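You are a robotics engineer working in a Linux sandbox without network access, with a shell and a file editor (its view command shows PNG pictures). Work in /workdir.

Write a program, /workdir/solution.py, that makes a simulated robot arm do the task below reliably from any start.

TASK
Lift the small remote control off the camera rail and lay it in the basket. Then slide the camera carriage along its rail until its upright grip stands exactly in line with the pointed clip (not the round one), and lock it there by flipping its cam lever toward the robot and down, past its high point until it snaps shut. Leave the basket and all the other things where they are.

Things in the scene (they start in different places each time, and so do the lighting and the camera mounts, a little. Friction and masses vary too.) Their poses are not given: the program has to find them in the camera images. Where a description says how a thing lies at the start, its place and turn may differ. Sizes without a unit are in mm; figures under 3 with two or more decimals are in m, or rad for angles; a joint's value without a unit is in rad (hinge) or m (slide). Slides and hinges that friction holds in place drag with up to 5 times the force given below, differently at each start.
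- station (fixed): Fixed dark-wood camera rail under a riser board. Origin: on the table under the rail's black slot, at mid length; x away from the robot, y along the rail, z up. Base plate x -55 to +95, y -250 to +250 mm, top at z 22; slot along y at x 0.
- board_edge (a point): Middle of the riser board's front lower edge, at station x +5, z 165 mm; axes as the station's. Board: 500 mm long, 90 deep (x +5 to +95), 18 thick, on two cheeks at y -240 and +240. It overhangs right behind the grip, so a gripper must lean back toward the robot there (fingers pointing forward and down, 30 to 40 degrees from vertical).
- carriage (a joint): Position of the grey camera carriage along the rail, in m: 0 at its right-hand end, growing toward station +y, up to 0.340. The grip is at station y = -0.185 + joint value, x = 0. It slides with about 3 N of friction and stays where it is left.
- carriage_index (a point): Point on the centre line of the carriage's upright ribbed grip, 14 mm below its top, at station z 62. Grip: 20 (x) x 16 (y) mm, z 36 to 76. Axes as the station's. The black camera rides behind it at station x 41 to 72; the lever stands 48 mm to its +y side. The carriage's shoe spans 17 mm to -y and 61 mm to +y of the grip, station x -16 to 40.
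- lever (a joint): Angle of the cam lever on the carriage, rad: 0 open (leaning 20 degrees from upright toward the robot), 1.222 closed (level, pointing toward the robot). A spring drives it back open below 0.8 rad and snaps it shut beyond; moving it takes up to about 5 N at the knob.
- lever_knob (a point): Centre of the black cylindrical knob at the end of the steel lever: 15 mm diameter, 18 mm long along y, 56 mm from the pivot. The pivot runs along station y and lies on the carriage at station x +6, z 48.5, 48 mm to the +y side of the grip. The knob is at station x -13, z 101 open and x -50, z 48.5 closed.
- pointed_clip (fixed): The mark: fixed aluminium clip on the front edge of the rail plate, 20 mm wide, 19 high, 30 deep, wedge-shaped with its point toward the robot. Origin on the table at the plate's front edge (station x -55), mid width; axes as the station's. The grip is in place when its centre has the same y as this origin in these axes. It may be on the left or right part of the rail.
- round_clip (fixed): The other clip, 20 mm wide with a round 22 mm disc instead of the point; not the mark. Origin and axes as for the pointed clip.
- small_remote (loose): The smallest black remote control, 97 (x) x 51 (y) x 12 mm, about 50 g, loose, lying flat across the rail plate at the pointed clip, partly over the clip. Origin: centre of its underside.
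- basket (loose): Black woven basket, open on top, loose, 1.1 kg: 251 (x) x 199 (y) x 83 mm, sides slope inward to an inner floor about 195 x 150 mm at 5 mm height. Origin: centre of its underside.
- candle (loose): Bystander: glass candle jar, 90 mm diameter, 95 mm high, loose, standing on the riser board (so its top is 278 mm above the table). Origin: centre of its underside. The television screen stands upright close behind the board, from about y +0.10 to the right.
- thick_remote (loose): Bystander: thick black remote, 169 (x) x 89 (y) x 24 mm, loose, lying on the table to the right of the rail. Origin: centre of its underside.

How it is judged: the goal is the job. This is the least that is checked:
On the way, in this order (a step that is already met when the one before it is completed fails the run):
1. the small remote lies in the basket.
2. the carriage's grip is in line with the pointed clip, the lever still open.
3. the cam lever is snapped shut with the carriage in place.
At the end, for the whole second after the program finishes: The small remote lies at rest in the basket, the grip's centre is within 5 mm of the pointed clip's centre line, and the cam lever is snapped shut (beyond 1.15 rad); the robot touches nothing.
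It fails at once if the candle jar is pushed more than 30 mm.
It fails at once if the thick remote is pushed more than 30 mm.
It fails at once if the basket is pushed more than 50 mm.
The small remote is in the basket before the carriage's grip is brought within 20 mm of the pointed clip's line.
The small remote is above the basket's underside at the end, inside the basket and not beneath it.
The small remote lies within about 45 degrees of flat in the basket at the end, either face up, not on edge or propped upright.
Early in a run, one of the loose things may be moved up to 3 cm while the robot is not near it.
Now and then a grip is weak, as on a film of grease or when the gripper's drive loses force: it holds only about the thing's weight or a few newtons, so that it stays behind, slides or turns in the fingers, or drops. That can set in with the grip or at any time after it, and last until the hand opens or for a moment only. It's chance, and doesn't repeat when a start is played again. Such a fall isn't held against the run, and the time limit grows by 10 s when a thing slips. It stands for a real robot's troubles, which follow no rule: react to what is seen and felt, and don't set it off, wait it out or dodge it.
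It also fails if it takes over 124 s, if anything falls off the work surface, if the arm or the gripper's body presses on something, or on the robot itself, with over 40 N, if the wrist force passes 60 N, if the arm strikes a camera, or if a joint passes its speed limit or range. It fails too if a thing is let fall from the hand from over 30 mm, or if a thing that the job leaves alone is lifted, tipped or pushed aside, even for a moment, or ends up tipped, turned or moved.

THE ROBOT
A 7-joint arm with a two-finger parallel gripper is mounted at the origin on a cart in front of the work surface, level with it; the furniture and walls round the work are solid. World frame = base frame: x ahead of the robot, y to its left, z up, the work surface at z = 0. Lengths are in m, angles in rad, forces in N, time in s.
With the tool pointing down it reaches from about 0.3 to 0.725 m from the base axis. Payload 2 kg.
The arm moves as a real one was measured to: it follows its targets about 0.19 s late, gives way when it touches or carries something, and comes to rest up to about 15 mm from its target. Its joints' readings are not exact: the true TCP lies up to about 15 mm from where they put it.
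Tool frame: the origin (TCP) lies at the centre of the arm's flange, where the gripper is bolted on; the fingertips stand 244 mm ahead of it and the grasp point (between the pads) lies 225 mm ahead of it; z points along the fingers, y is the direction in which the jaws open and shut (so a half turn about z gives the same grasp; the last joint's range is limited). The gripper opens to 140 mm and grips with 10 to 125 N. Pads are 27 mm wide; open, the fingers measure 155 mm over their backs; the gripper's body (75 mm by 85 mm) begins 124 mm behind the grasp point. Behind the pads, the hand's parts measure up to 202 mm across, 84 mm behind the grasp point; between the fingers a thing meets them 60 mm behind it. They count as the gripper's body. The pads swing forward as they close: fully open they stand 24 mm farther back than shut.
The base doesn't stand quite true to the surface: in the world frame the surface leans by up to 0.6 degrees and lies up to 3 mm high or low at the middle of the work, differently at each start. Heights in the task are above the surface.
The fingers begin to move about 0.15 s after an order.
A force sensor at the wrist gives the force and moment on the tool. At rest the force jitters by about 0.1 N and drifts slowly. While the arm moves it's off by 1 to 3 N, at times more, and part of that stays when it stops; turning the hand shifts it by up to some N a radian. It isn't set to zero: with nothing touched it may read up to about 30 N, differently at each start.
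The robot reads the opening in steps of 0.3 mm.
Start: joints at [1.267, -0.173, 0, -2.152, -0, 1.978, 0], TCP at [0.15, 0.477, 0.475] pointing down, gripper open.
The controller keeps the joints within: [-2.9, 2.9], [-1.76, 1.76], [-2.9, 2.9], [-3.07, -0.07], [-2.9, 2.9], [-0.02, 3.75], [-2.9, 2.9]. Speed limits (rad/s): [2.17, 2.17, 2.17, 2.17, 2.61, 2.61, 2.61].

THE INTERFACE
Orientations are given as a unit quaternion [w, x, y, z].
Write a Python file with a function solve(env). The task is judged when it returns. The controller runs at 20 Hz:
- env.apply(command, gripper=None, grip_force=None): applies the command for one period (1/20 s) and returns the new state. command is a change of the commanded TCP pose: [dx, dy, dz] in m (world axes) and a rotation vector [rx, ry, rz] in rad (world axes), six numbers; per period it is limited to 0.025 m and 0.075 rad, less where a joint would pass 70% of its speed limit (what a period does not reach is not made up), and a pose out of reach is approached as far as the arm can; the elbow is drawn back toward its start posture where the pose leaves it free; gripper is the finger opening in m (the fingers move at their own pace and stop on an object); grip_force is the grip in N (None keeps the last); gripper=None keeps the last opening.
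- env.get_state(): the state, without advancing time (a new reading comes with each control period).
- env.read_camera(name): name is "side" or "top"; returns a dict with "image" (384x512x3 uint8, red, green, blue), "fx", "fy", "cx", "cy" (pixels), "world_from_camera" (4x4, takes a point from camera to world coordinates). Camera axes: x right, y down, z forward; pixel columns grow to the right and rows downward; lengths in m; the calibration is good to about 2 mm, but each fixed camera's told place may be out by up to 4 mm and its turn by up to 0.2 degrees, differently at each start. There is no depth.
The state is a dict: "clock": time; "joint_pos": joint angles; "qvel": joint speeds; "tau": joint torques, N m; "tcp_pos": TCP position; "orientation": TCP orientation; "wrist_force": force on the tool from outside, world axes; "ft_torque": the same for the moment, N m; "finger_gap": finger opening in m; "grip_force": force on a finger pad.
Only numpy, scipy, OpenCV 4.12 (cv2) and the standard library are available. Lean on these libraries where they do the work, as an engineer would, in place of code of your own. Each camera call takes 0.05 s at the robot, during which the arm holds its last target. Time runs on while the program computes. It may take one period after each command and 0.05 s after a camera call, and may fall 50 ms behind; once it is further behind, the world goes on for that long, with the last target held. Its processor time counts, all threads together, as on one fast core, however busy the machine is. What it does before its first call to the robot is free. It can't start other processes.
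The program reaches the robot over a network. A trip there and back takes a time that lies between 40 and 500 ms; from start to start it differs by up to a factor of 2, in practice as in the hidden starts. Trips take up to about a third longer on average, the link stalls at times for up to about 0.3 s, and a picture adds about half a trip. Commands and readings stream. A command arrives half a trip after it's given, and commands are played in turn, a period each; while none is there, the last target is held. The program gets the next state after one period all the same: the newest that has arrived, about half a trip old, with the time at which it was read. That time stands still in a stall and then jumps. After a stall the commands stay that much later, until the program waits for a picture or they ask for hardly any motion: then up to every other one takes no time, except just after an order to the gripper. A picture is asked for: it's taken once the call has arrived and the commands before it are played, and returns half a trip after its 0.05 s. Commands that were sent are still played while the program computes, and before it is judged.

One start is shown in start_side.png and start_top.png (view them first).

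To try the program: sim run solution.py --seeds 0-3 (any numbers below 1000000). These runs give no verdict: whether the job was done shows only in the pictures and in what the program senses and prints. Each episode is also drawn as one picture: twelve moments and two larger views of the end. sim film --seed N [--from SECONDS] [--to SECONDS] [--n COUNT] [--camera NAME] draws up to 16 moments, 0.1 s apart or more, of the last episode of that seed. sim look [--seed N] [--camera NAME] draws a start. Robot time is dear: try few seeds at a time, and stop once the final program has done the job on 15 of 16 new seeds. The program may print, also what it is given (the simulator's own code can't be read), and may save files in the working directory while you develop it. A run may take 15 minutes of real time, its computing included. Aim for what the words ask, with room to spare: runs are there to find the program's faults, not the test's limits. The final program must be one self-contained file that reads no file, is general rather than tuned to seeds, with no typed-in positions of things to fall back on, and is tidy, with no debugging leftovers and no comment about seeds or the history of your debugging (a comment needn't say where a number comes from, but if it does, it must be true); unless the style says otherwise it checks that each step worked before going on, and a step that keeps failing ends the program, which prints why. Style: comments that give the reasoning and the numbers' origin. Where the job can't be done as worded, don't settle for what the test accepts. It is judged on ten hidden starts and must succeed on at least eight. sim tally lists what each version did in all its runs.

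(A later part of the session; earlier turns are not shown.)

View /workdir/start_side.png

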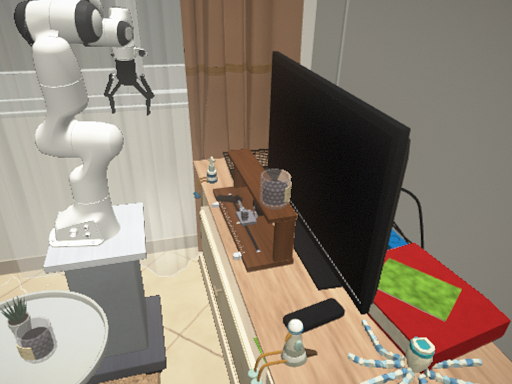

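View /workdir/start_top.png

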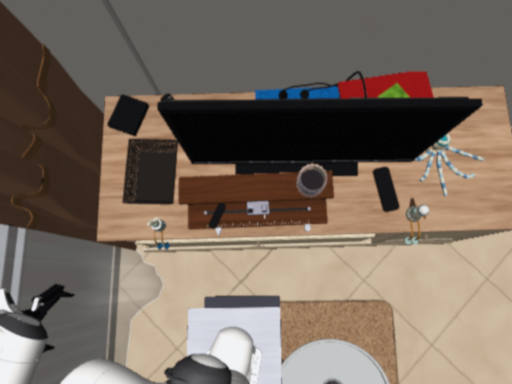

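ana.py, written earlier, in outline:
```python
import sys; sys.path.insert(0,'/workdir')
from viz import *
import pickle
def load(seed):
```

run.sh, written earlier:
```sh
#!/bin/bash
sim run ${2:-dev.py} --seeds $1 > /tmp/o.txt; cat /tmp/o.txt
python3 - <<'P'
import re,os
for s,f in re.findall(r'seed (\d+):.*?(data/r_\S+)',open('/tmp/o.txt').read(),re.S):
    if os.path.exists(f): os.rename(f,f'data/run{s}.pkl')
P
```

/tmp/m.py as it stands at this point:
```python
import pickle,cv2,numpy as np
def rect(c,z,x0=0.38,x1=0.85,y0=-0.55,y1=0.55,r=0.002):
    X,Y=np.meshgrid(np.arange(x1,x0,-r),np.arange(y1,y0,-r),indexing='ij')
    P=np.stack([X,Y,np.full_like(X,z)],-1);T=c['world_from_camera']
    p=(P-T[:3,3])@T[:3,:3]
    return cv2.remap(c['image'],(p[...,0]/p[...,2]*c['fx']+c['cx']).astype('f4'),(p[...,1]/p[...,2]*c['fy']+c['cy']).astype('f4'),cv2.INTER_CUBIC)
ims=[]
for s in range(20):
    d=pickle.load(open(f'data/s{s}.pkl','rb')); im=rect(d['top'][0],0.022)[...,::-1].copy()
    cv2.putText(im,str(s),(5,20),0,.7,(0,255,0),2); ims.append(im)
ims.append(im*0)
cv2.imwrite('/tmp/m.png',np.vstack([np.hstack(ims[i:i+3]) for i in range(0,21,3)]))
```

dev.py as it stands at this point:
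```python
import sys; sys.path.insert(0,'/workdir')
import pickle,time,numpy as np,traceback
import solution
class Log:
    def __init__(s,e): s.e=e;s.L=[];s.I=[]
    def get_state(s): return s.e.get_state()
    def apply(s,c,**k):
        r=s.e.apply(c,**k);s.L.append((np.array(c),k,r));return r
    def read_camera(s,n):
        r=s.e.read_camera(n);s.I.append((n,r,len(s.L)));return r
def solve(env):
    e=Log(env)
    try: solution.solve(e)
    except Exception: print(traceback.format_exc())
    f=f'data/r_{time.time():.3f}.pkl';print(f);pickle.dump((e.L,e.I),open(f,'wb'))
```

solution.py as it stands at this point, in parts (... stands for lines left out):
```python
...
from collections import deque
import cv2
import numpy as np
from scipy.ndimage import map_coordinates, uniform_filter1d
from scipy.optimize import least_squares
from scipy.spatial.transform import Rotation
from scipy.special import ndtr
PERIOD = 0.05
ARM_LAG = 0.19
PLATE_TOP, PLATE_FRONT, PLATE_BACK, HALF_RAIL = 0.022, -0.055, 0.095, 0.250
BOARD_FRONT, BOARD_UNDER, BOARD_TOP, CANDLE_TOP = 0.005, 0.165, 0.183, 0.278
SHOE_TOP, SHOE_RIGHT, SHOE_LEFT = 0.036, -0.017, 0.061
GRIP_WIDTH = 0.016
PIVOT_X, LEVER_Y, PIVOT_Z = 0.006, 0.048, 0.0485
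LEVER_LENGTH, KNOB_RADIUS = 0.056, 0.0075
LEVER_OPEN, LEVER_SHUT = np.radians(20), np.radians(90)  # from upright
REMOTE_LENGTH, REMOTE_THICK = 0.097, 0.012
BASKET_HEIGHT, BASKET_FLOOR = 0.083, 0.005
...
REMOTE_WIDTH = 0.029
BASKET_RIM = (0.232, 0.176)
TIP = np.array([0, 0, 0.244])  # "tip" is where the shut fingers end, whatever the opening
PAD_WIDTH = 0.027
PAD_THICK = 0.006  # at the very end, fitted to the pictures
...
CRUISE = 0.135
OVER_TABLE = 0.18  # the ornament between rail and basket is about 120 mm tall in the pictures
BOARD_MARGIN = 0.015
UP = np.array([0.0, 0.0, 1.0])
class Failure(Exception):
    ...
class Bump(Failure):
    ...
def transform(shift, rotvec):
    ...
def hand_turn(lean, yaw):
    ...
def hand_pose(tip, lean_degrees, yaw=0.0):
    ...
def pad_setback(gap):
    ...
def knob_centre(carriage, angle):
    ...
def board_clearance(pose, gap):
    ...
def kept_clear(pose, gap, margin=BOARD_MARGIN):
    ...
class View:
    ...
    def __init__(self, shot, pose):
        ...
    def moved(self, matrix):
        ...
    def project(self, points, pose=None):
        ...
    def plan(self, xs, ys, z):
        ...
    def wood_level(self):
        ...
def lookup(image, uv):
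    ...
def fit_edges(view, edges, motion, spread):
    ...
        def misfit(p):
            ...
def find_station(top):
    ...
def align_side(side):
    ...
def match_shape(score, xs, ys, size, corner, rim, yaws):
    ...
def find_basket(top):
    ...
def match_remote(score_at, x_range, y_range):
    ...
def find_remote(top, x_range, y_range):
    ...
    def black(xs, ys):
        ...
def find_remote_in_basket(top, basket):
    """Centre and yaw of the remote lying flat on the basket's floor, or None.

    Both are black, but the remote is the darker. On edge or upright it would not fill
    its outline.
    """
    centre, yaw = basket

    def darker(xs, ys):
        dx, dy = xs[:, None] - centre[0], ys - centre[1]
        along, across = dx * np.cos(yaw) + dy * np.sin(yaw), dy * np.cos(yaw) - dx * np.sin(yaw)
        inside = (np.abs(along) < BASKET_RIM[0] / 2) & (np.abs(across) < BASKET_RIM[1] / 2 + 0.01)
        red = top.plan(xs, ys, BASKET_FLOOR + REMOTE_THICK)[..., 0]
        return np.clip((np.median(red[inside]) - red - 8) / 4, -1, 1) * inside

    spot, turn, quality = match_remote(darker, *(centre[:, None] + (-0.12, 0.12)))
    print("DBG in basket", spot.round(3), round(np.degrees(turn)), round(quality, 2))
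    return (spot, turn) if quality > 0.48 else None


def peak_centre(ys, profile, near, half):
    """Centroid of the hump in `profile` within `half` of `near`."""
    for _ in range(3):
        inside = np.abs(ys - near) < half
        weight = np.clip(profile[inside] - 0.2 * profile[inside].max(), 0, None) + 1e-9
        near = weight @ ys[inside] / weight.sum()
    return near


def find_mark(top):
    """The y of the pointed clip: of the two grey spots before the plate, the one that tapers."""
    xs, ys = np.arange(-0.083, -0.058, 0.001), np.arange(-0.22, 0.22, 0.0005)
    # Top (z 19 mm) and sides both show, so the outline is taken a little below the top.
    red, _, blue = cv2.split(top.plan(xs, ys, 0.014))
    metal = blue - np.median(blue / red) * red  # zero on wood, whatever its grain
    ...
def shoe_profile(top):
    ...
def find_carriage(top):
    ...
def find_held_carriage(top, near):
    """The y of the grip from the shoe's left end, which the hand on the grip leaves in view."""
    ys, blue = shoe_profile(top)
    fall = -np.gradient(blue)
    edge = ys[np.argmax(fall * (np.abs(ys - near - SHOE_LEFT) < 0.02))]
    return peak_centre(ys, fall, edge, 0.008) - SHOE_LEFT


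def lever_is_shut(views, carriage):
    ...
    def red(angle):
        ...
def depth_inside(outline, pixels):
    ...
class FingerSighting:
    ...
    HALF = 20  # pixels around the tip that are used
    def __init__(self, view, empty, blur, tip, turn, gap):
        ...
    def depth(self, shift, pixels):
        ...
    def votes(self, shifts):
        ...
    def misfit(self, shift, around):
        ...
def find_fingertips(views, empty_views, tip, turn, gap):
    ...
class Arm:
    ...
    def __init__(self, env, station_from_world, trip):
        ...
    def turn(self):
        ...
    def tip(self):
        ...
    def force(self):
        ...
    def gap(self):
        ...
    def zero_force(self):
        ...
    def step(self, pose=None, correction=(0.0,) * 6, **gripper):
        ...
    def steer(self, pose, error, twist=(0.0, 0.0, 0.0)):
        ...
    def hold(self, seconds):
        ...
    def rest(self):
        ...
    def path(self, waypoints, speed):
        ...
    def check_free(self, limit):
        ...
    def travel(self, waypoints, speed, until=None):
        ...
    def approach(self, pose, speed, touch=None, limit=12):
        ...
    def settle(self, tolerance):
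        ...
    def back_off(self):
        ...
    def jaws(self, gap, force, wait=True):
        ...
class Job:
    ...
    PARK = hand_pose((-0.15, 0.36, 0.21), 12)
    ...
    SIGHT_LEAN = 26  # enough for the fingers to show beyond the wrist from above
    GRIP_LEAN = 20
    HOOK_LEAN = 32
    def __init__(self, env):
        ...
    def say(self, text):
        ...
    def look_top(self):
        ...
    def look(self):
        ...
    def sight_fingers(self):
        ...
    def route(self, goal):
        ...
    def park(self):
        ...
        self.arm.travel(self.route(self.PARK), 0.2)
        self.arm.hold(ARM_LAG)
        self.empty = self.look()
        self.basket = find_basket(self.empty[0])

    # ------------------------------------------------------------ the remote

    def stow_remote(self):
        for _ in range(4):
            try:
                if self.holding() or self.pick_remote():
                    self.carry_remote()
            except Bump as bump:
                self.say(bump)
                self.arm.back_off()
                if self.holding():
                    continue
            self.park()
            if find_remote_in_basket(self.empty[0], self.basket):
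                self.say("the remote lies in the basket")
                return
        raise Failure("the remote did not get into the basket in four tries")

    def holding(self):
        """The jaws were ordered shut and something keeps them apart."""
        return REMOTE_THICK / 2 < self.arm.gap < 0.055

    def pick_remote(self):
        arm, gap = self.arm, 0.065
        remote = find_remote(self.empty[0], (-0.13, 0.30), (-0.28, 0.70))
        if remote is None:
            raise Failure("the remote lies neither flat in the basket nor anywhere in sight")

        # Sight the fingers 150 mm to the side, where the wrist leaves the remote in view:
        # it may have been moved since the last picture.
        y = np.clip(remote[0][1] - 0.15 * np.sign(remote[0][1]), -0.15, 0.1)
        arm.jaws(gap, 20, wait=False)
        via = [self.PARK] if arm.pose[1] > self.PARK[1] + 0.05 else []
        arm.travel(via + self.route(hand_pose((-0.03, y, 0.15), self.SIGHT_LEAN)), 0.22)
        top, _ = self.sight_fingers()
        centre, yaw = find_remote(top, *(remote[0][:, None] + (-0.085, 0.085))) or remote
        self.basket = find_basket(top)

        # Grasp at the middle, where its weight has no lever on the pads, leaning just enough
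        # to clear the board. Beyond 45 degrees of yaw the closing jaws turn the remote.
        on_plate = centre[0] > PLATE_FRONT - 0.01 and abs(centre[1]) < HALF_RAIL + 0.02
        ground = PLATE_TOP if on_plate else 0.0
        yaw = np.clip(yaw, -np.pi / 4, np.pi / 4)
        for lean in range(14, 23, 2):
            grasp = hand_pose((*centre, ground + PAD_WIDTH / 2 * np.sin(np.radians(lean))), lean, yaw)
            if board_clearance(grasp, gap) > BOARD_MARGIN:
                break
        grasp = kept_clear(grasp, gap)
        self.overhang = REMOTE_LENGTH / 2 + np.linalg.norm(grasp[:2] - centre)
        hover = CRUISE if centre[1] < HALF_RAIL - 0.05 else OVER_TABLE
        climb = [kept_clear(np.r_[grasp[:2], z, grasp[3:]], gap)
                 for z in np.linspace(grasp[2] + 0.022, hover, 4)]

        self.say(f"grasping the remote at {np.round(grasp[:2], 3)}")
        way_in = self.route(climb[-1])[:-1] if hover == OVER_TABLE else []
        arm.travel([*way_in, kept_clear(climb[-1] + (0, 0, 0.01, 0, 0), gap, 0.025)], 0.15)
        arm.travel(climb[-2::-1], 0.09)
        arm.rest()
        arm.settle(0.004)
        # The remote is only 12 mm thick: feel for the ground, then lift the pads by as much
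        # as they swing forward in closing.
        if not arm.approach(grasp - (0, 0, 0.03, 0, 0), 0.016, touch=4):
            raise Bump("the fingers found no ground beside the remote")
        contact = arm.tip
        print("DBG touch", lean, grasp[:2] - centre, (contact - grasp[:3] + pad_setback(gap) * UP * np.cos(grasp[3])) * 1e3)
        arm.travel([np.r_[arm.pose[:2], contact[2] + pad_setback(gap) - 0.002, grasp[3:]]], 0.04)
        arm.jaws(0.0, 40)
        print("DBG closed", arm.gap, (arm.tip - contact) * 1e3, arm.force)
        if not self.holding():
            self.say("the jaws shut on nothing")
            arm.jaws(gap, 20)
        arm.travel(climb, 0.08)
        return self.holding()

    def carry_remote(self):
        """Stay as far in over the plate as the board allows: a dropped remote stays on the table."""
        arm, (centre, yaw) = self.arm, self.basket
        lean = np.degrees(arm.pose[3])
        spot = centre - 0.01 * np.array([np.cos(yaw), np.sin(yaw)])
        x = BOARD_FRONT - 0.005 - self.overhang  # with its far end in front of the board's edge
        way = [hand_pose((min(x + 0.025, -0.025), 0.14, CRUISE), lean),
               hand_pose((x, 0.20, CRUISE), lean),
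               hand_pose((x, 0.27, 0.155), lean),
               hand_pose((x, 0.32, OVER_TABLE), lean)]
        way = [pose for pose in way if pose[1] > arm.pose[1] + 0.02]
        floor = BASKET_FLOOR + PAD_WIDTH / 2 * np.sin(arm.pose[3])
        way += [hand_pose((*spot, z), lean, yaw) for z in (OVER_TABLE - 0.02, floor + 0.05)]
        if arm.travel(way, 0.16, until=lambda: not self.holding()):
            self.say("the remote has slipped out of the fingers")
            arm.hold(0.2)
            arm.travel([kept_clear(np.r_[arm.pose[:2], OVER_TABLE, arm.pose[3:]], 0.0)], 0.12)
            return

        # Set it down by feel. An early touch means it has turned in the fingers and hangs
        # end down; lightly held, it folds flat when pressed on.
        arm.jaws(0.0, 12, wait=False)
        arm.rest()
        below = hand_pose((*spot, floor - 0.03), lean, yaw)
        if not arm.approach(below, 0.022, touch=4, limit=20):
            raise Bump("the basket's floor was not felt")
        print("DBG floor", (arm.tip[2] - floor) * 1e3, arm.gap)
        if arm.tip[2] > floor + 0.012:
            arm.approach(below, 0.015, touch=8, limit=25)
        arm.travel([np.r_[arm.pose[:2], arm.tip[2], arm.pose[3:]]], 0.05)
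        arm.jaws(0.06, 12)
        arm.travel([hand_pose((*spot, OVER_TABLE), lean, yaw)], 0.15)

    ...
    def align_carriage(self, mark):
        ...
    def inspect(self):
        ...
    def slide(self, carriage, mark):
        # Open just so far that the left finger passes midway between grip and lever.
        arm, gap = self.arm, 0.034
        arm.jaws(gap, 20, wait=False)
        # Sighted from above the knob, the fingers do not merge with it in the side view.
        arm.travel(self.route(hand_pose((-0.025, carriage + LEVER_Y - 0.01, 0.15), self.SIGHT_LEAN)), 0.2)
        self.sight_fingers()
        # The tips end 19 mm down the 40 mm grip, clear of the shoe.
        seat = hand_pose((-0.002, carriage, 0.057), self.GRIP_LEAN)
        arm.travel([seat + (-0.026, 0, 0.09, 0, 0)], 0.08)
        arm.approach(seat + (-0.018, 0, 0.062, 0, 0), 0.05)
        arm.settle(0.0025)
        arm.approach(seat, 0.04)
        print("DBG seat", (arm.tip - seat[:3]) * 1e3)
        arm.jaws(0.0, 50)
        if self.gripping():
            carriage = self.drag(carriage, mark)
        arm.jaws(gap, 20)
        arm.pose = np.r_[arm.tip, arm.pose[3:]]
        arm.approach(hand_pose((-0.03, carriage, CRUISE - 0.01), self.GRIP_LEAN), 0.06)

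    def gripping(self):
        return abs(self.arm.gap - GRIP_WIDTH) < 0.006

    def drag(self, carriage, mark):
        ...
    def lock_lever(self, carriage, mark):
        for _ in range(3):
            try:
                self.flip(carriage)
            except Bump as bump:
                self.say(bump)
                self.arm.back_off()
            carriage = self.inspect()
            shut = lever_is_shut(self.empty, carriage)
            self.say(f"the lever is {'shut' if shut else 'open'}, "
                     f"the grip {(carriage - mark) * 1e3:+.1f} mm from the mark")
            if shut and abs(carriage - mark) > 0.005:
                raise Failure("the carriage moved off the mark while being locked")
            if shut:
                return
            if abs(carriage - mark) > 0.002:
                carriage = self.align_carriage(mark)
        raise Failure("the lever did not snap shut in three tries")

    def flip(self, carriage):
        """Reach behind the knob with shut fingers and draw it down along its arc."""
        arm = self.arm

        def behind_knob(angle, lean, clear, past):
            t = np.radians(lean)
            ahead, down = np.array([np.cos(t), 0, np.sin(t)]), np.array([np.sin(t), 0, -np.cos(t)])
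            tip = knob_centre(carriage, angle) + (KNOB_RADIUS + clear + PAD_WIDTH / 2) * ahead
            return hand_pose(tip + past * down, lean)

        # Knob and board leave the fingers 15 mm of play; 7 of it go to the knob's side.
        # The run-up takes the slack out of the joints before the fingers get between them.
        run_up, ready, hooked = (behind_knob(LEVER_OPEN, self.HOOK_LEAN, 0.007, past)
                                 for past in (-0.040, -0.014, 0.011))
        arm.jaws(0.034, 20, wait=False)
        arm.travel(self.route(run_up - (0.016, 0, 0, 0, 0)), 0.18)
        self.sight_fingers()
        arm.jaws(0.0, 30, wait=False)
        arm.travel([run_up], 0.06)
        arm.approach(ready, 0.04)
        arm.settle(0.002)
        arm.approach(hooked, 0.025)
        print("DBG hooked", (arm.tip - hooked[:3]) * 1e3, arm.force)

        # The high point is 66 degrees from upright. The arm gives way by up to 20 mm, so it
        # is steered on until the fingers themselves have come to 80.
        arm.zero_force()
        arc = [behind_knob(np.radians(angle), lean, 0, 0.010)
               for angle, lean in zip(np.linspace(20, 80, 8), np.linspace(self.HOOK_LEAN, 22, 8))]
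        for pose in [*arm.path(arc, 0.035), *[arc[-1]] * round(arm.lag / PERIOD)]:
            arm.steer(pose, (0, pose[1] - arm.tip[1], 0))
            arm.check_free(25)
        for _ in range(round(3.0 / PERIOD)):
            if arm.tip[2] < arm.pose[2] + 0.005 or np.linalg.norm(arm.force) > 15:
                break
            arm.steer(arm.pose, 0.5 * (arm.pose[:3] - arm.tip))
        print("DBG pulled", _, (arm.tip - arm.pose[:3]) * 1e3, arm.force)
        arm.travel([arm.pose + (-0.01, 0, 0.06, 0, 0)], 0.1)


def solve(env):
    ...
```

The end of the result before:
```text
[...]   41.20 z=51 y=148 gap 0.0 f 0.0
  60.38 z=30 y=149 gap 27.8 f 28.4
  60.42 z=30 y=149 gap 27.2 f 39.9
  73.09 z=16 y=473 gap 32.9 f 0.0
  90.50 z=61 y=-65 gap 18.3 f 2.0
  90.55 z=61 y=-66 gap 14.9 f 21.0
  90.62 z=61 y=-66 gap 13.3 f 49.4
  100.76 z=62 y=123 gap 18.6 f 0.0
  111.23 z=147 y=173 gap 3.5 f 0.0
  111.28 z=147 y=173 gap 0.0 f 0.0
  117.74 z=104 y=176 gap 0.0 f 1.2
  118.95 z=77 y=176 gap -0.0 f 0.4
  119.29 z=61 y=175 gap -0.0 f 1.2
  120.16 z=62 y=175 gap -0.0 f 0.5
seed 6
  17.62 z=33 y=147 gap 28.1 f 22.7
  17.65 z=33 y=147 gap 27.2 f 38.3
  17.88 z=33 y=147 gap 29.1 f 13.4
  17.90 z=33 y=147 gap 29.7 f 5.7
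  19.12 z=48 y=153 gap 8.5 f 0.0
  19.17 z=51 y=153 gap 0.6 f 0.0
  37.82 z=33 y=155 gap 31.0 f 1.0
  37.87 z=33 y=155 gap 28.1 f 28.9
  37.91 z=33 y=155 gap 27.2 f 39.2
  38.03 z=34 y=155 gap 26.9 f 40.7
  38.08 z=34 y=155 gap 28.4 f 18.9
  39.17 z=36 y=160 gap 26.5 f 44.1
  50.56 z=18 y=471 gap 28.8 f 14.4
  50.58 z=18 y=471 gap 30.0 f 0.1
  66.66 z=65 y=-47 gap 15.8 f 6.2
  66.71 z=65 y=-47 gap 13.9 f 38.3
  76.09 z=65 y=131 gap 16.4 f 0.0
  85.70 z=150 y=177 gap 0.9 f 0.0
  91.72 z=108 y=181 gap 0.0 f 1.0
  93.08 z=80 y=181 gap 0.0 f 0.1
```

```bash
cd /workdir; cat > ed.py <<'E'
s=open('solution.py').read()
def rep(a,b):
    global s
    assert s.count(a)==1,(s.count(a),a)
    s=s.replace(a,b)
def between(a,b,new):
    global s
    i=s.index(a);j=s.index(b,i);s=s[:i]+new+s[j:]
def save(): open('solution.py','w').write(s)
E
python3 - <<'E'
from ed import *
rep("quality > 0.48","quality > 0.52")
between("    def stow_remote(","    def carry_remote(",'''    def stow_remote(self):
        near = None  # where the remote was last seen, as long as it cannot have gone far
        for _ in range(6):
            try:
                if not self.holding():
                    near = self.pick_remote(self.search_remote() if near is None else near)
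                if self.holding():
                    near = None
                    self.carry_remote()
            except Bump as bump:
                self.say(bump)
                self.arm.back_off()
                near = None
            if near is None and not self.holding():
                self.park()
                if find_remote_in_basket(self.empty[0], self.basket):
                    self.say("the remote lies in the basket")
                    return
        raise Failure("the remote did not get into the basket in six tries")

    def holding(self):
        """The jaws were ordered shut and something keeps them apart."""
        return REMOTE_THICK / 2 < self.arm.gap < 0.055

    def firm(self):
        return self.holding() and self.arm.state["grip_force"] > GRIP_FORCE / 3

    def search_remote(self):
        remote = find_remote(self.empty[0], (-0.13, 0.30), (-0.28, 0.70))
        if remote is None:
            raise Failure("the remote lies neither flat in the basket nor anywhere in sight")
        return remote[0]

    def pick_remote(self, near):
        """Try to lift the remote. Returns where it lay, or None if it was not about `near`."""
        arm, gap = self.arm, 0.065
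        # Sight the fingers 150 mm to the side, where the wrist leaves the remote in view:
        # it may have been moved since the last picture.
        y = np.clip(near[1] - 0.15 * np.sign(near[1]), -0.15, 0.1)
        arm.jaws(gap, GRIP_FORCE, wait=False)
        via = [self.PARK] if arm.pose[1] > self.PARK[1] + 0.05 else []
        arm.travel(via + self.route(hand_pose((-0.03, y, 0.15), self.SIGHT_LEAN)), 0.22)
        top, _ = self.sight_fingers()
        self.basket = find_basket(top)
        remote = find_remote(top, *(near[:, None] + (-0.085, 0.085)))
        if remote is None:
            return None
        centre, yaw = remote

        # Grasp at the middle, where its weight has no lever on the pads, leaning just enough
        # to clear the board. Beyond 45 degrees of yaw the closing jaws turn the remote.
        on_plate = centre[0] > PLATE_FRONT - 0.01 and abs(centre[1]) < HALF_RAIL + 0.02
        ground = PLATE_TOP if on_plate else 0.0
        yaw = np.clip(yaw, -np.pi / 4, np.pi / 4)
        for lean in range(14, 23, 2):
            grasp = hand_pose((*centre, ground + PAD_WIDTH / 2 * np.sin(np.radians(lean))), lean, yaw)
            if board_clearance(grasp, gap) > BOARD_MARGIN:
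                break
        grasp = kept_clear(grasp, gap)
        self.overhang = REMOTE_LENGTH / 2 + np.linalg.norm(grasp[:2] - centre)
        hover = CRUISE if centre[1] < HALF_RAIL - 0.05 else OVER_TABLE
        climb = [kept_clear(np.r_[grasp[:2], z, grasp[3:]], gap)
                 for z in np.linspace(grasp[2] + 0.018, hover, 4)]

        self.say(f"grasping the remote at {np.round(grasp[:2], 3)}")
        way_in = self.route(climb[-1])[:-1] if hover == OVER_TABLE else []
        arm.travel([*way_in, kept_clear(climb[-1] + (0, 0, 0.01, 0, 0), gap, 0.025), *climb[-2::-1]], 0.12)
        arm.rest()
        arm.settle(0.005)
        # The remote is only 12 mm thick: feel for the ground, then lift the pads by as much
        # as they swing forward in closing.
        if not arm.approach(grasp - (0, 0, 0.03, 0, 0), 0.016, touch=4):
            raise Bump("the fingers found no ground beside the remote")
        contact = arm.tip
        print("DBG touch", lean, grasp[:2] - centre, (contact - grasp[:3] + pad_setback(gap) * UP * np.cos(grasp[3])) * 1e3)
        seat = np.r_[arm.pose[:2], contact[2] + pad_setback(gap) - 0.003, grasp[3:]]
        arm.travel([seat], 0.04)

        for _ in range(3):
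            arm.jaws(0.0, GRIP_FORCE)
            print("DBG closed", arm.gap, (arm.tip - contact) * 1e3, arm.force, arm.state["grip_force"])
            if not self.holding():
                self.say("the jaws shut on nothing")
                break
            if self.firm():
                if not arm.travel(climb, 0.08, until=lambda: not self.firm()):
                    return centre
                self.say("the grip gave way in lifting")
                arm.travel([pose for pose in climb[::-1] if pose[2] < arm.pose[2]] + [climb[0]], 0.1)
                if self.holding():
                    arm.approach(seat, 0.025, touch=4)
                break
            self.say("the grip is weak, gripping anew")
            arm.jaws(gap, GRIP_FORCE)
        arm.jaws(gap, GRIP_FORCE)
        arm.travel(climb, 0.12)
        return centre

''')
rep("UP = np","GRIP_FORCE = 45\nUP = np")
rep('''        arm.jaws(0.0, 50)
        if self.gripping():
            carriage = self.drag(carriage, mark)
        arm.jaws(gap, 20)
        arm.pose = np.r_[arm.tip, arm.pose[3:]]
''','''        for _ in range(3):
            arm.jaws(0.0, GRIP_FORCE)
            if self.gripping():
                carriage = self.drag(carriage, mark)
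            gave_way = self.holding() and not self.gripping()
            arm.jaws(gap, GRIP_FORCE)
            arm.pose = np.r_[arm.tip, arm.pose[3:]]
            if not gave_way:
                break
            self.say("the grip on the carriage gave way, gripping anew")
            carriage = find_held_carriage(self.look_top(), carriage)
            arm.approach(np.r_[seat[0], carriage, seat[2:]], 0.03)
''')
rep("return abs(self.arm.gap - GRIP_WIDTH) < 0.006","return self.firm() and abs(self.arm.gap - GRIP_WIDTH) < 0.006")
rep("np.abs(ys - near - SHOE_LEFT) < 0.02","np.abs(ys - near - SHOE_LEFT) < 0.035")
rep("        # Open just so far that the left finger passes midway between grip and lever.\n        arm, gap = self.arm, 0.034\n        arm.jaws(gap, 20, wait=False)","        # Open just so far that the left finger passes midway between grip and lever.\n        arm, gap = self.arm, 0.034\n        arm.jaws(gap, GRIP_FORCE, wait=False)")
rep("arm.jaws(0.034, 20, wait=False)","arm.jaws(0.034, GRIP_FORCE, wait=False)")
rep("arm.jaws(0.0, 30, wait=False)","arm.jaws(0.0, GRIP_FORCE, wait=False)")
rep("arm.jaws(0.06, 12)","arm.jaws(0.065, 12)")
save()
E
./run.sh 1-4 | cut -c1-170
```

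```text
seed 1: stopped at 134.01 s: out of time (134.01 s, 0.06 s of it while the program computed)
  peaks (forces smoothed over 0.04 s; joint_speed as a share of its limit): {'wrist_N': 31.28, 'joint_speed': 0.32}
  printed:
    DBG trip 0.2660384615384615 [ 0.48581467 -0.08018088]
    DBG remote [-0.013 -0.183] -28 0.73
    DBG sight [-7.8  9.5 -3.7] [-10.  10.  -2.] 0.69 6.5
    DBG remote [-0.013 -0.183] -28 0.73
      8.3 s  grasping the remote at [-0.022 -0.178]
    DBG settle 13 [ 1.2 -3.9  1. ] [-0.6 -0.3  0.1]
    DBG touch 22 [-0.00858076  0.00465897] [-3.80460212  2.02996049  1.76542381]
    DBG closed 0.02686 [ 3.50223215 -4.35055634  3.59170718] [ 1.96402338 -1.72698876 -5.21217304] 44.920232412655
    DBG floor 3.3986296298015013 0.025911999999999998
    DBG in basket [0.146 0.377] 12 0.81
     34.2 s  the remote lies in the basket
    DBG clips [[0.5935, -0.1796, 96.0908], [0.95, 0.1269, 95.3996]]
    DBG carriage [-0.0169 -0.017  -0.0169]
    DBG sight [-8.3  8.1 -3. ] [-10.   8.  -2.] 0.68 7.2
    DBG settle 12 [ 2.2 -0.   0.8] [-0.1 -0.6  0. ]
    DBG seat [0.65112057 1.26089864 0.54910466]
    DBG drag -156.6 err -39.8 by reading -37.5 lag -29.7 [-1.7 12.6  3.9] 0.0136
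    DBG drag -33.8 err -39.8 by reading -6.3 lag -30.0 [-2.4 12.6  3.4] 0.0136
    DBG drag -35.8 err -22.8 by reading -25.6 lag -51.7 [-3.7 19.2  4.7] 0.0139
    DBG drag -19.4 err -11.1 by reading -22.3 lag -70.6 [-4.6 25.   6.1] 0.0139
    DBG drag -9.4 err -3.1 by reading -10.8 lag -79.7 [-4.9 28.3  6.6] 0.0139
    DBG drag -2.6 err -2.5 by reading -3.1 lag -82.3 [-4.5 29.   6. ] 0.0139
    DBG drag -2.1 err -0.8 by reading -2.4 lag -84.3 [-4.5 29.9  5.8] 0.0139
    DBG carriage [-0.186  -0.1867 -0.1859]
     68.7 s  the grip is -6.4 mm from the mark
    DBG sight [-4.6 12.  -3.8] [-6. 12. -2.] 0.77 12.0
    DBG settle 16 [ 1.9 -1.3 -0.7] [-0.3 -0.8 -0.1]
    DBG seat [ 0.03165333 -0.49623618  0.6123751 ]
    DBG drag 2.0 err -31.7 by reading 6.4 lag 2.3 [-0.2 -0.9 -1.4] 0.0136
    DBG drag -27.0 err -31.3 by reading -30.9 lag -23.8 [-0.4  9.1  1.9] 0.0136
    DBG drag -26.6 err -20.2 by reading -30.5 lag -49.6 [-2.3 17.8  4.7] 0.0136
    DBG drag -17.2 err -10.9 by reading -19.8 lag -66.4 [-3.6 22.7  6.1] 0.0136
    DBG drag -9.3 err -3.1 by reading -10.7 lag -75.4 [-4.2 25.1  6.4] 0.0136
    DBG drag -2.6 err -1.1 by reading -3.0 lag -78.0 [-4.3 26.2  6. ] 0.0136
    DBG drag -0.9 err 0.0 by reading -1.0 lag -78.8 [-4.2 26.4  5.7] 0.0136
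    DBG carriage [-0.186  -0.1868 -0.1859]
     98.9 s  the grip is -6.4 mm from the mark
    DBG sight [-4.4 12.  -3.8] [-4. 12. -2.] 0.74 10.8
    DBG settle 18 [ 2.  -1.4 -0.2] [-0.3 -0.8 -0.2]
    DBG seat [ 0.13598534 -0.47291789  0.50209409]
    DBG drag 2.0 err -29.6 by reading 6.3 lag 2.2 [-0.1 -1.2 -1.5] 0.0136
    DBG drag -25.1 err -33.0 by reading -28.8 lag -22.1 [-0.3  8.7  2. ] 0.0136
    DBG drag -28.0 err -20.3 by reading -32.2 lag -49.3 [-2.6 17.6  4.8] 0.0136
    DBG drag -17.3 err -10.9 by reading -19.9 lag -66.2 [-3.2 23.6  6.2] 0.0136
    DBG drag -9.2 err -3.0 by reading -10.7 lag -75.2 [-4.2 25.8  5.9] 0.0136
    DBG drag -2.6 err -0.7 by reading -3.0 lag -77.7 [-4.6 26.4  5.8] 0.0136
    DBG carriage [-0.186  -0.1867 -0.1859]
    127.8 s  the grip is -6.4 mm from the mark
    DBG sight [-4.4 12.1 -3.7] [-4. 12. -4.] 0.73 11.0
seed 2: ran (110.52 s, 0.06 s of it while the program computed)
  peaks (forces smoothed over 0.04 s; joint_speed as a share of its limit): {'wrist_N': 9.68, 'joint_speed': 0.31}
  printed:
    DBG trip 0.22757692307692307 [ 0.49328183 -0.15200255]
    DBG remote [-0.014 -0.162] -4 0.74
    DBG sight [-2.2  5.1 -4.6] [-2.  6. -4.] 0.71 7.8
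    DBG remote [-0.014 -0.162] -4 0.74
      8.2 s  grasping the remote at [-0.014 -0.162]
    DBG settle 12 [ 0.8 -4.1  1.1] [-0.7 -0.3  0.2]
    DBG touch 16 [0. 0.] [-1.06956912 -0.72530935 -2.44881253]
    DBG closed 0.02686 [ 3.95491574 -2.99567417  3.67759953] [ 2.62243935 -2.54629429 -5.18190236] 45.159806439405656
    DBG floor 0.9233782256743931 0.02686
    DBG in basket [0.077 0.489] 6 0.77
     33.5 s  the remote lies in the basket
    DBG clips [[0.6227, -0.1603, 97.5427], [0.929, 0.1367, 97.0885]]
    DBG carriage [-0.0553 -0.0551 -0.0562]
    DBG sight [-2.1  6.1 -4.5] [-4.  6. -4.] 0.72 9.7
    DBG settle 6 [2.2 0.5 0.9] [-0.1 -0.5  0. ]
    DBG seat [ 0.06665413 -0.17876254  0.10505622]
    DBG drag -99.0 err -16.9 by reading -15.4 lag -8.0 [0.2 4.5 0.8] 0.0136
    DBG drag -14.4 err 15.6 by reading -2.9 lag -8.4 [0.5 4.1 0.4] 0.0136
    DBG drag 13.2 err 15.6 by reading 15.2 lag 4.5 [-2.6  0.7  1.7] 0.0136
    DBG drag 15.3 err -2.2 by reading 15.1 lag 19.3 [-2.8 -4.8  1.2] 0.0136
    DBG drag -1.9 err -2.3 by reading -2.2 lag 17.4 [-1.8 -4.4  0.8] 0.0136
    DBG drag -4.0 err -2.4 by reading -2.2 lag 13.5 [-0.4 -4.1 -0.5] 0.0136
    DBG drag -4.0 err -2.5 by reading -2.3 lag 9.6 [ 1.4 -3.4 -1.5] 0.0136
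    DBG drag -4.1 err -2.4 by reading -2.4 lag 5.6 [ 2.3 -2.3 -2.7] 0.0136
    DBG carriage [-0.1569 -0.1564 -0.1575]
     64.8 s  the grip is +3.4 mm from the mark
    DBG sight [ 0.3  7.8 -3.6] [-2.08166817e-14  8.00000000e+00 -2.00000000e+00] 0.76 12.7
    DBG settle 24 [ 2.3 -1.  -0. ] [-0.2 -0.8 -0.1]
    DBG seat [ 0.2602527  -0.57120281  0.62949382]
    DBG drag -2.0 err 15.4 by reading -3.4 lag -0.8 [ 1.3 -0.1 -1.9] 0.0136
    DBG drag 13.1 err -3.0 by reading 15.1 lag 12.0 [-1.9 -3.4  1. ] 0.0136
    DBG drag -2.5 err -2.9 by reading -2.9 lag 9.5 [-1.  -2.7  0.2] 0.0136
    DBG drag -4.5 err -2.9 by reading -2.8 lag 5.1 [ 1.  -2.  -0.9] 0.0136
    DBG drag -4.4 err -2.8 by reading -2.8 lag 0.8 [ 2.5 -1.1 -2.2] 0.0136
    DBG drag -4.4 err -3.0 by reading -2.7 lag -3.5 [ 2.8  0.1 -2.8] 0.0136
    DBG drag -4.5 err -2.9 by reading -2.8 lag -7.8 [ 2.   2.4 -1.8] 0.0136
    DBG drag -4.5 err 1.9 by reading 1.1 lag -8.2 [ 1.6  3.5 -1.2] 0.0136
    DBG carriage [-0.1613 -0.16   -0.161 ]
     92.7 s  the grip is -0.7 mm from the mark
    DBG sight [ 0.4  8.2 -3.6] [-2.08166817e-14  8.00000000e+00 -4.00000000e+00] 0.75 7.9
    DBG settle 13 [-1.2 -0.1 -1.3] [-0.5 -0.4 -0.3]
    DBG hooked [-0.05751282 -0.00246582  0.52451158] [0.3118259  0.75737597 0.25406249]
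    DBG pulled 0 [6.05942074 3.98832285 1.7862933 ] [-0.10225082 -0.0652043  -0.02075058]
    DBG carriage [-0.1613 -0.1599 -0.161 ]
    DBG lever 0.37152886 1.2500699
    108.2 s  the lever is shut, the grip -0.7 mm from the mark
    108.2 s  done
    data/r_1799216843.931.pkl
seed 3: stopped at 124.01 s: out of time (124.01 s, 0.06 s of it while the program computed)
  peaks (forces smoothed over 0.04 s; joint_speed as a share of its limit): {'wrist_N': 25.41, 'joint_speed': 0.32}
  printed:
    DBG trip 0.3045 [ 0.48721297 -0.1501    ]
    DBG remote [-0.016 -0.173] -24 0.79
    DBG sight [-4.   2.8 -4. ] [-6.  2. -2.] 0.75 9.7
    DBG remote [-0.014 -0.174] -24 0.74
      8.8 s  grasping the remote at [-0.016 -0.173]
    DBG settle 13 [ 0.7 -4.5  1.8] [-0.8 -0.2  0.1]
    DBG touch 22 [-0.0015816   0.00072078] [-3.46485413  1.25278018 -2.93131693]
    DBG closed 0.02686 [ 3.82207953 -3.94874541  3.75232332] [ 2.38695904 -1.08328872 -3.77214225] 44.56990167939864
    DBG floor -2.178192395772853 0.02686
    DBG in basket [0.144 0.433] 16 0.79
     36.2 s  the remote lies in the basket
    DBG clips [[0.6028, -0.1764, 94.1039], [0.904, 0.1278, 96.2833]]
    DBG carriage [-0.0285 -0.0284 -0.0285]
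    DBG sight [-4.9  1.3 -2.4] [-8.00000000e+00 -2.08166817e-14 -2.08166817e-14] 0.74 11.3
    DBG settle 14 [ 2.3 -0.4  0.8] [-0.2 -0.6  0. ]
    DBG seat [1.3988521  2.02005071 0.58730583]
    DBG drag -141.9 err -73.8 by reading -35.6 lag -28.1 [-2.3 11.5  3.2] 0.0136
    DBG drag -62.7 err -16.6 by reading -26.3 lag -43.2 [-3.9 15.7  4.5] 0.0136
    DBG drag -14.1 err -6.6 by reading -16.2 lag -57.0 [-4.4 20.1  5.7] 0.0136
    DBG drag -5.6 err -3.1 by reading -6.5 lag -62.5 [-4.4 21.8  5.7] 0.0136
    DBG drag -2.6 err -0.5 by reading -3.0 lag -65.0 [-4.4 23.   5.7] 0.0136
    DBG carriage [-0.1852 -0.1861 -0.1861]
     68.0 s  the grip is -9.7 mm from the mark
    DBG sight [-0.8  4.6 -2.9] [-2.  4. -2.] 0.76 18.4
    DBG settle 16 [ 1.9 -1.2 -0.8] [-0.2 -0.8 -0.6]
    DBG seat [-0.00676468 -0.26024881  0.42697333]
    DBG drag 3.7 err -30.5 by reading 9.5 lag 2.8 [ 0.6 -1.9 -1.6] 0.0136
    DBG drag -25.9 err -30.8 by reading -29.6 lag -22.2 [-0.2  7.4  2.2] 0.0136
    DBG drag -28.2 err -11.3 by reading -29.9 lag -49.5 [-2.7 16.3  5.2] 0.0136
    DBG drag -9.6 err -3.1 by reading -11.0 lag -58.9 [-3.2 19.2  5.8] 0.0136
    DBG drag -2.7 err -0.5 by reading -3.0 lag -61.4 [-3.2 19.9  5.6] 0.0136
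    DBG carriage [-0.1852 -0.1861 -0.186 ]
     96.0 s  the grip is -9.6 mm from the mark
    DBG sight [-1.3  4.1 -3. ] [-2.  4. -4.] 0.77 18.3
    DBG settle 19 [ 2.  -1.5 -0.3] [-0.2 -0.8 -0.6]
    DBG seat [ 0.13521356 -0.32696479  0.2481846 ]
    DBG drag 3.6 err -30.4 by reading 9.5 lag 3.3 [ 1.  -2.6 -2.4] 0.0136
    DBG drag -25.8 err -30.4 by reading -29.5 lag -21.7 [0.3 7.6 1.2] 0.0136
    DBG drag -27.8 err -11.8 by reading -29.5 lag -48.6 [-1.7 16.5  4. ] 0.0136
    DBG drag -10.0 err -3.6 by reading -11.5 lag -58.4 [-2.1 19.   5. ] 0.0136
    DBG drag -3.1 err -1.7 by reading -3.5 lag -61.4 [-2.4 20.2  5.2] 0.0136
    DBG drag -1.4 err -0.4 by reading -1.7 lag -62.8 [-2.5 20.6  5.5] 0.0136
seed 4: ran (82.09 s, 0.06 s of it while the program computed)
  peaks (forces smoothed over 0.04 s; joint_speed as a share of its limit): {'wrist_N': 11.76, 'joint_speed': 0.31}
  printed:
    DBG trip 0.2468076923076923 [ 0.50557515 -0.13520248]
    DBG remote [-0.014 -0.156] -6 0.69
    DBG sight [-7.9  7.2 -8.7] [-10.   6.  -6.] 0.67 7.4
    DBG remote [-0.014 -0.156] -6 0.69
      8.4 s  grasping the remote at [-0.014 -0.156]
    DBG settle 11 [ 1.3 -3.8  1. ] [-0.6 -0.3  0.2]
    DBG touch 16 [0. 0.] [-0.86463083 -0.60316688 -0.37309277]
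    DBG closed 0.027176 [ 3.78770718 -2.7931004   3.53890214] [ 2.39804709 -1.90941175 -5.43784806] 43.90196615846435
    DBG floor -4.018211333943365 0.027176
    DBG in basket [0.083 0.454] 10 0.83
     34.3 s  the remote lies in the basket
    DBG clips [[0.6357, -0.164, 90.1959], [0.9358, 0.1261, 92.3309]]
    DBG carriage [-0.0511 -0.0501 -0.0508]
    DBG sight [-8.2  7.1 -7.9] [-10.   6.  -8.] 0.74 7.5
    DBG settle 5 [1.7 1.3 0.8] [-0.  -0.5 -0. ]
    DBG seat [ 0.36500426 -1.0067156   0.40241911]
    DBG drag -107.2 err -30.1 by reading -28.1 lag -21.4 [-0.8  8.6  2.2] 0.0136
    DBG drag -25.6 err -4.7 by reading -4.5 lag -21.4 [-1.1  8.7  1.3] 0.0136
    DBG drag -4.0 err -2.0 by reading -1.9 lag -22.7 [-1.   8.8  1.9] 0.0136
    DBG drag -1.7 err -1.3 by reading -0.7 lag -23.1 [-1.6  8.7  1.5] 0.0136
    DBG drag -1.1 err -0.9 by reading -0.5 lag -23.3 [-1.9  9.   1.4] 0.0136
    DBG drag -0.8 err 0.6 by reading -0.3 lag -23.5 [-1.6  8.8  1.2] 0.0136
    DBG carriage [-0.1643 -0.1638 -0.164 ]
     63.1 s  the grip is -0.0 mm from the mark
    DBG sight [-5.6 10.3 -8.3] [-8. 10. -6.] 0.74 7.8
    DBG settle 35 [-1.7  0.7 -0.8] [-0.4 -0.3 -0.2]
    DBG hooked [-0.32991959  1.06009438  0.86667904] [0.23754901 0.20328754 0.63414501]
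    DBG pulled 0 [6.80004337 1.25485886 2.13063319] [-0.32788344  0.0413035  -0.75337375]
    DBG carriage [-0.1642 -0.1637 -0.164 ]
    DBG lever 0.424519 1.2500753
     79.7 s  the lever is shut, the grip -0.0 mm from the mark
     79.7 s  done
    data/r_1799216813.254.pkl
seed 1 drawn, picture: /workdir/pics/film_28_1.png
seed 2 drawn, picture: /workdir/pics/film_28_2.png
seed 3 drawn, picture: /workdir/pics/film_28_3.png
seed 4 drawn, picture: /workdir/pics/film_28_4.png
4 run
```

```bash
cd /workdir; cat > held.py <<'E'
from ana import *
rows=[]
for seed in sys.argv[1:]:
    L,I,top,side,W=load(seed);r=[]
    for n,c,k in I:
        s=L[min(k,len(L)-1)][2]
        if n=='top' and .011<s['finger_gap']<.018 and len(r)<4:
            y=tip(s,W)[0][1];im=View(c,top.pose).plan(np.arange(.06,-.08,-.0005),np.arange(y+.12,y-.08,-.0005),.033)[...,::-1].astype('u1').copy()
            for x in (.016,.026): cv2.line(im,(0,int((.06-x)*2000)),(400,int((.06-x)*2000)),(0,255,0))
            cv2.putText(im,f'{seed} '+' '.join('%.1f'%q for q in s['joint_pos']),(5,20),0,.55,(0,255,255),1);r.append(im[:280,:400])
    rows.append(np.hstack(r+[r[0]*0]*(4-len(r))))
cv2.imwrite('/tmp/m.png',np.vstack(rows))
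E
python3 held.py 1 2 3 4 6
```

View /tmp/m.png

```text
Traceback (most recent call last):
  File "/workdir/held.py", line 4, in <module>
    L,I,top,side,W=load(seed);r=[]
                   ~~~~^^^^^^
  File "/workdir/ana.py", line 6, in load
    L,I=pickle.load(open(f'data/run{seed}.pkl','rb'));c=I[0][1]
                    ~~~~^^^^^^^^^^^^^^^^^^^^^^^^^^^^
FileNotFoundError: [Errno 2] No such file or directory: 'data/run2.pkl'
```

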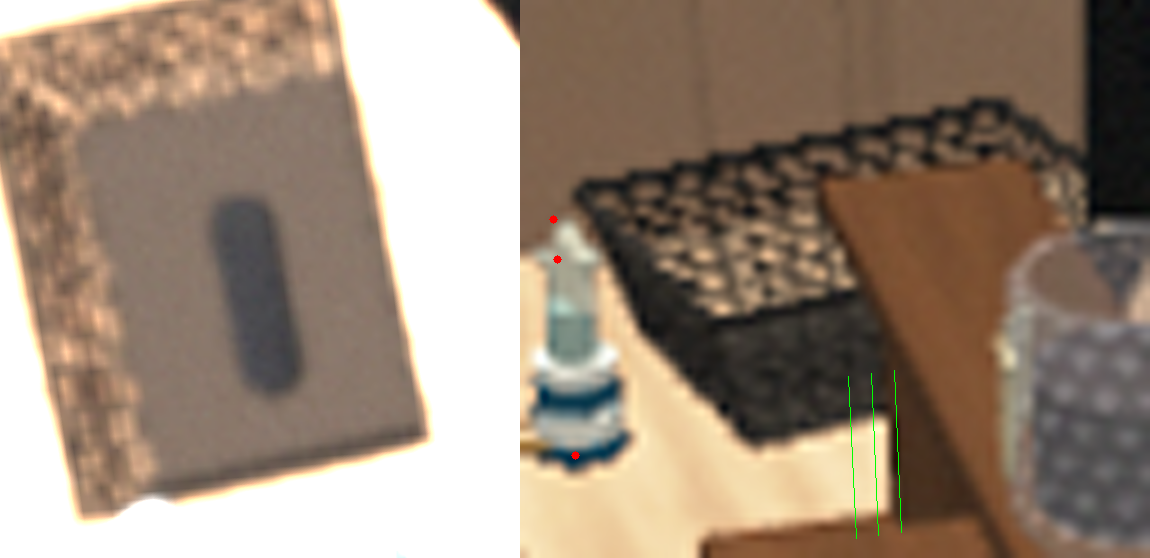

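```bash
cd /workdir; mv data/run1.pkl data/run2.pkl; mv data/run3.pkl data/run4.pkl
sed -i "s/re.findall(r'seed (\\\\d+):.\*?(data\/r_\\\\S+)'/re.findall(r'seed (\\\\d+):(?:(?!\\\\nseed).)*?(data\/r_\\\\S+)'/" run.sh; cat run.sh
python3 - <<'E'
s=open('dev.py').read()
s=s.replace("r=s.e.apply(c,**k);","if s.L and s.L[-1][2]['clock']>121: raise RuntimeError('late')\n        r=s.e.apply(c,**k);")
open('dev.py','w').write(s)
E
python3 held.py 0 2 4 6
```

View /tmp/m.png

```text
#!/bin/bash
sim run ${2:-dev.py} --seeds $1 > /tmp/o.txt; cat /tmp/o.txt
python3 - <<'P'
import re,os
for s,f in re.findall(r'seed (\d+):(?:(?!\nseed).)*?(data/r_\S+)',open('/tmp/o.txt').read(),re.S):
    if os.path.exists(f): os.rename(f,f'data/run{s}.pkl')
P
```

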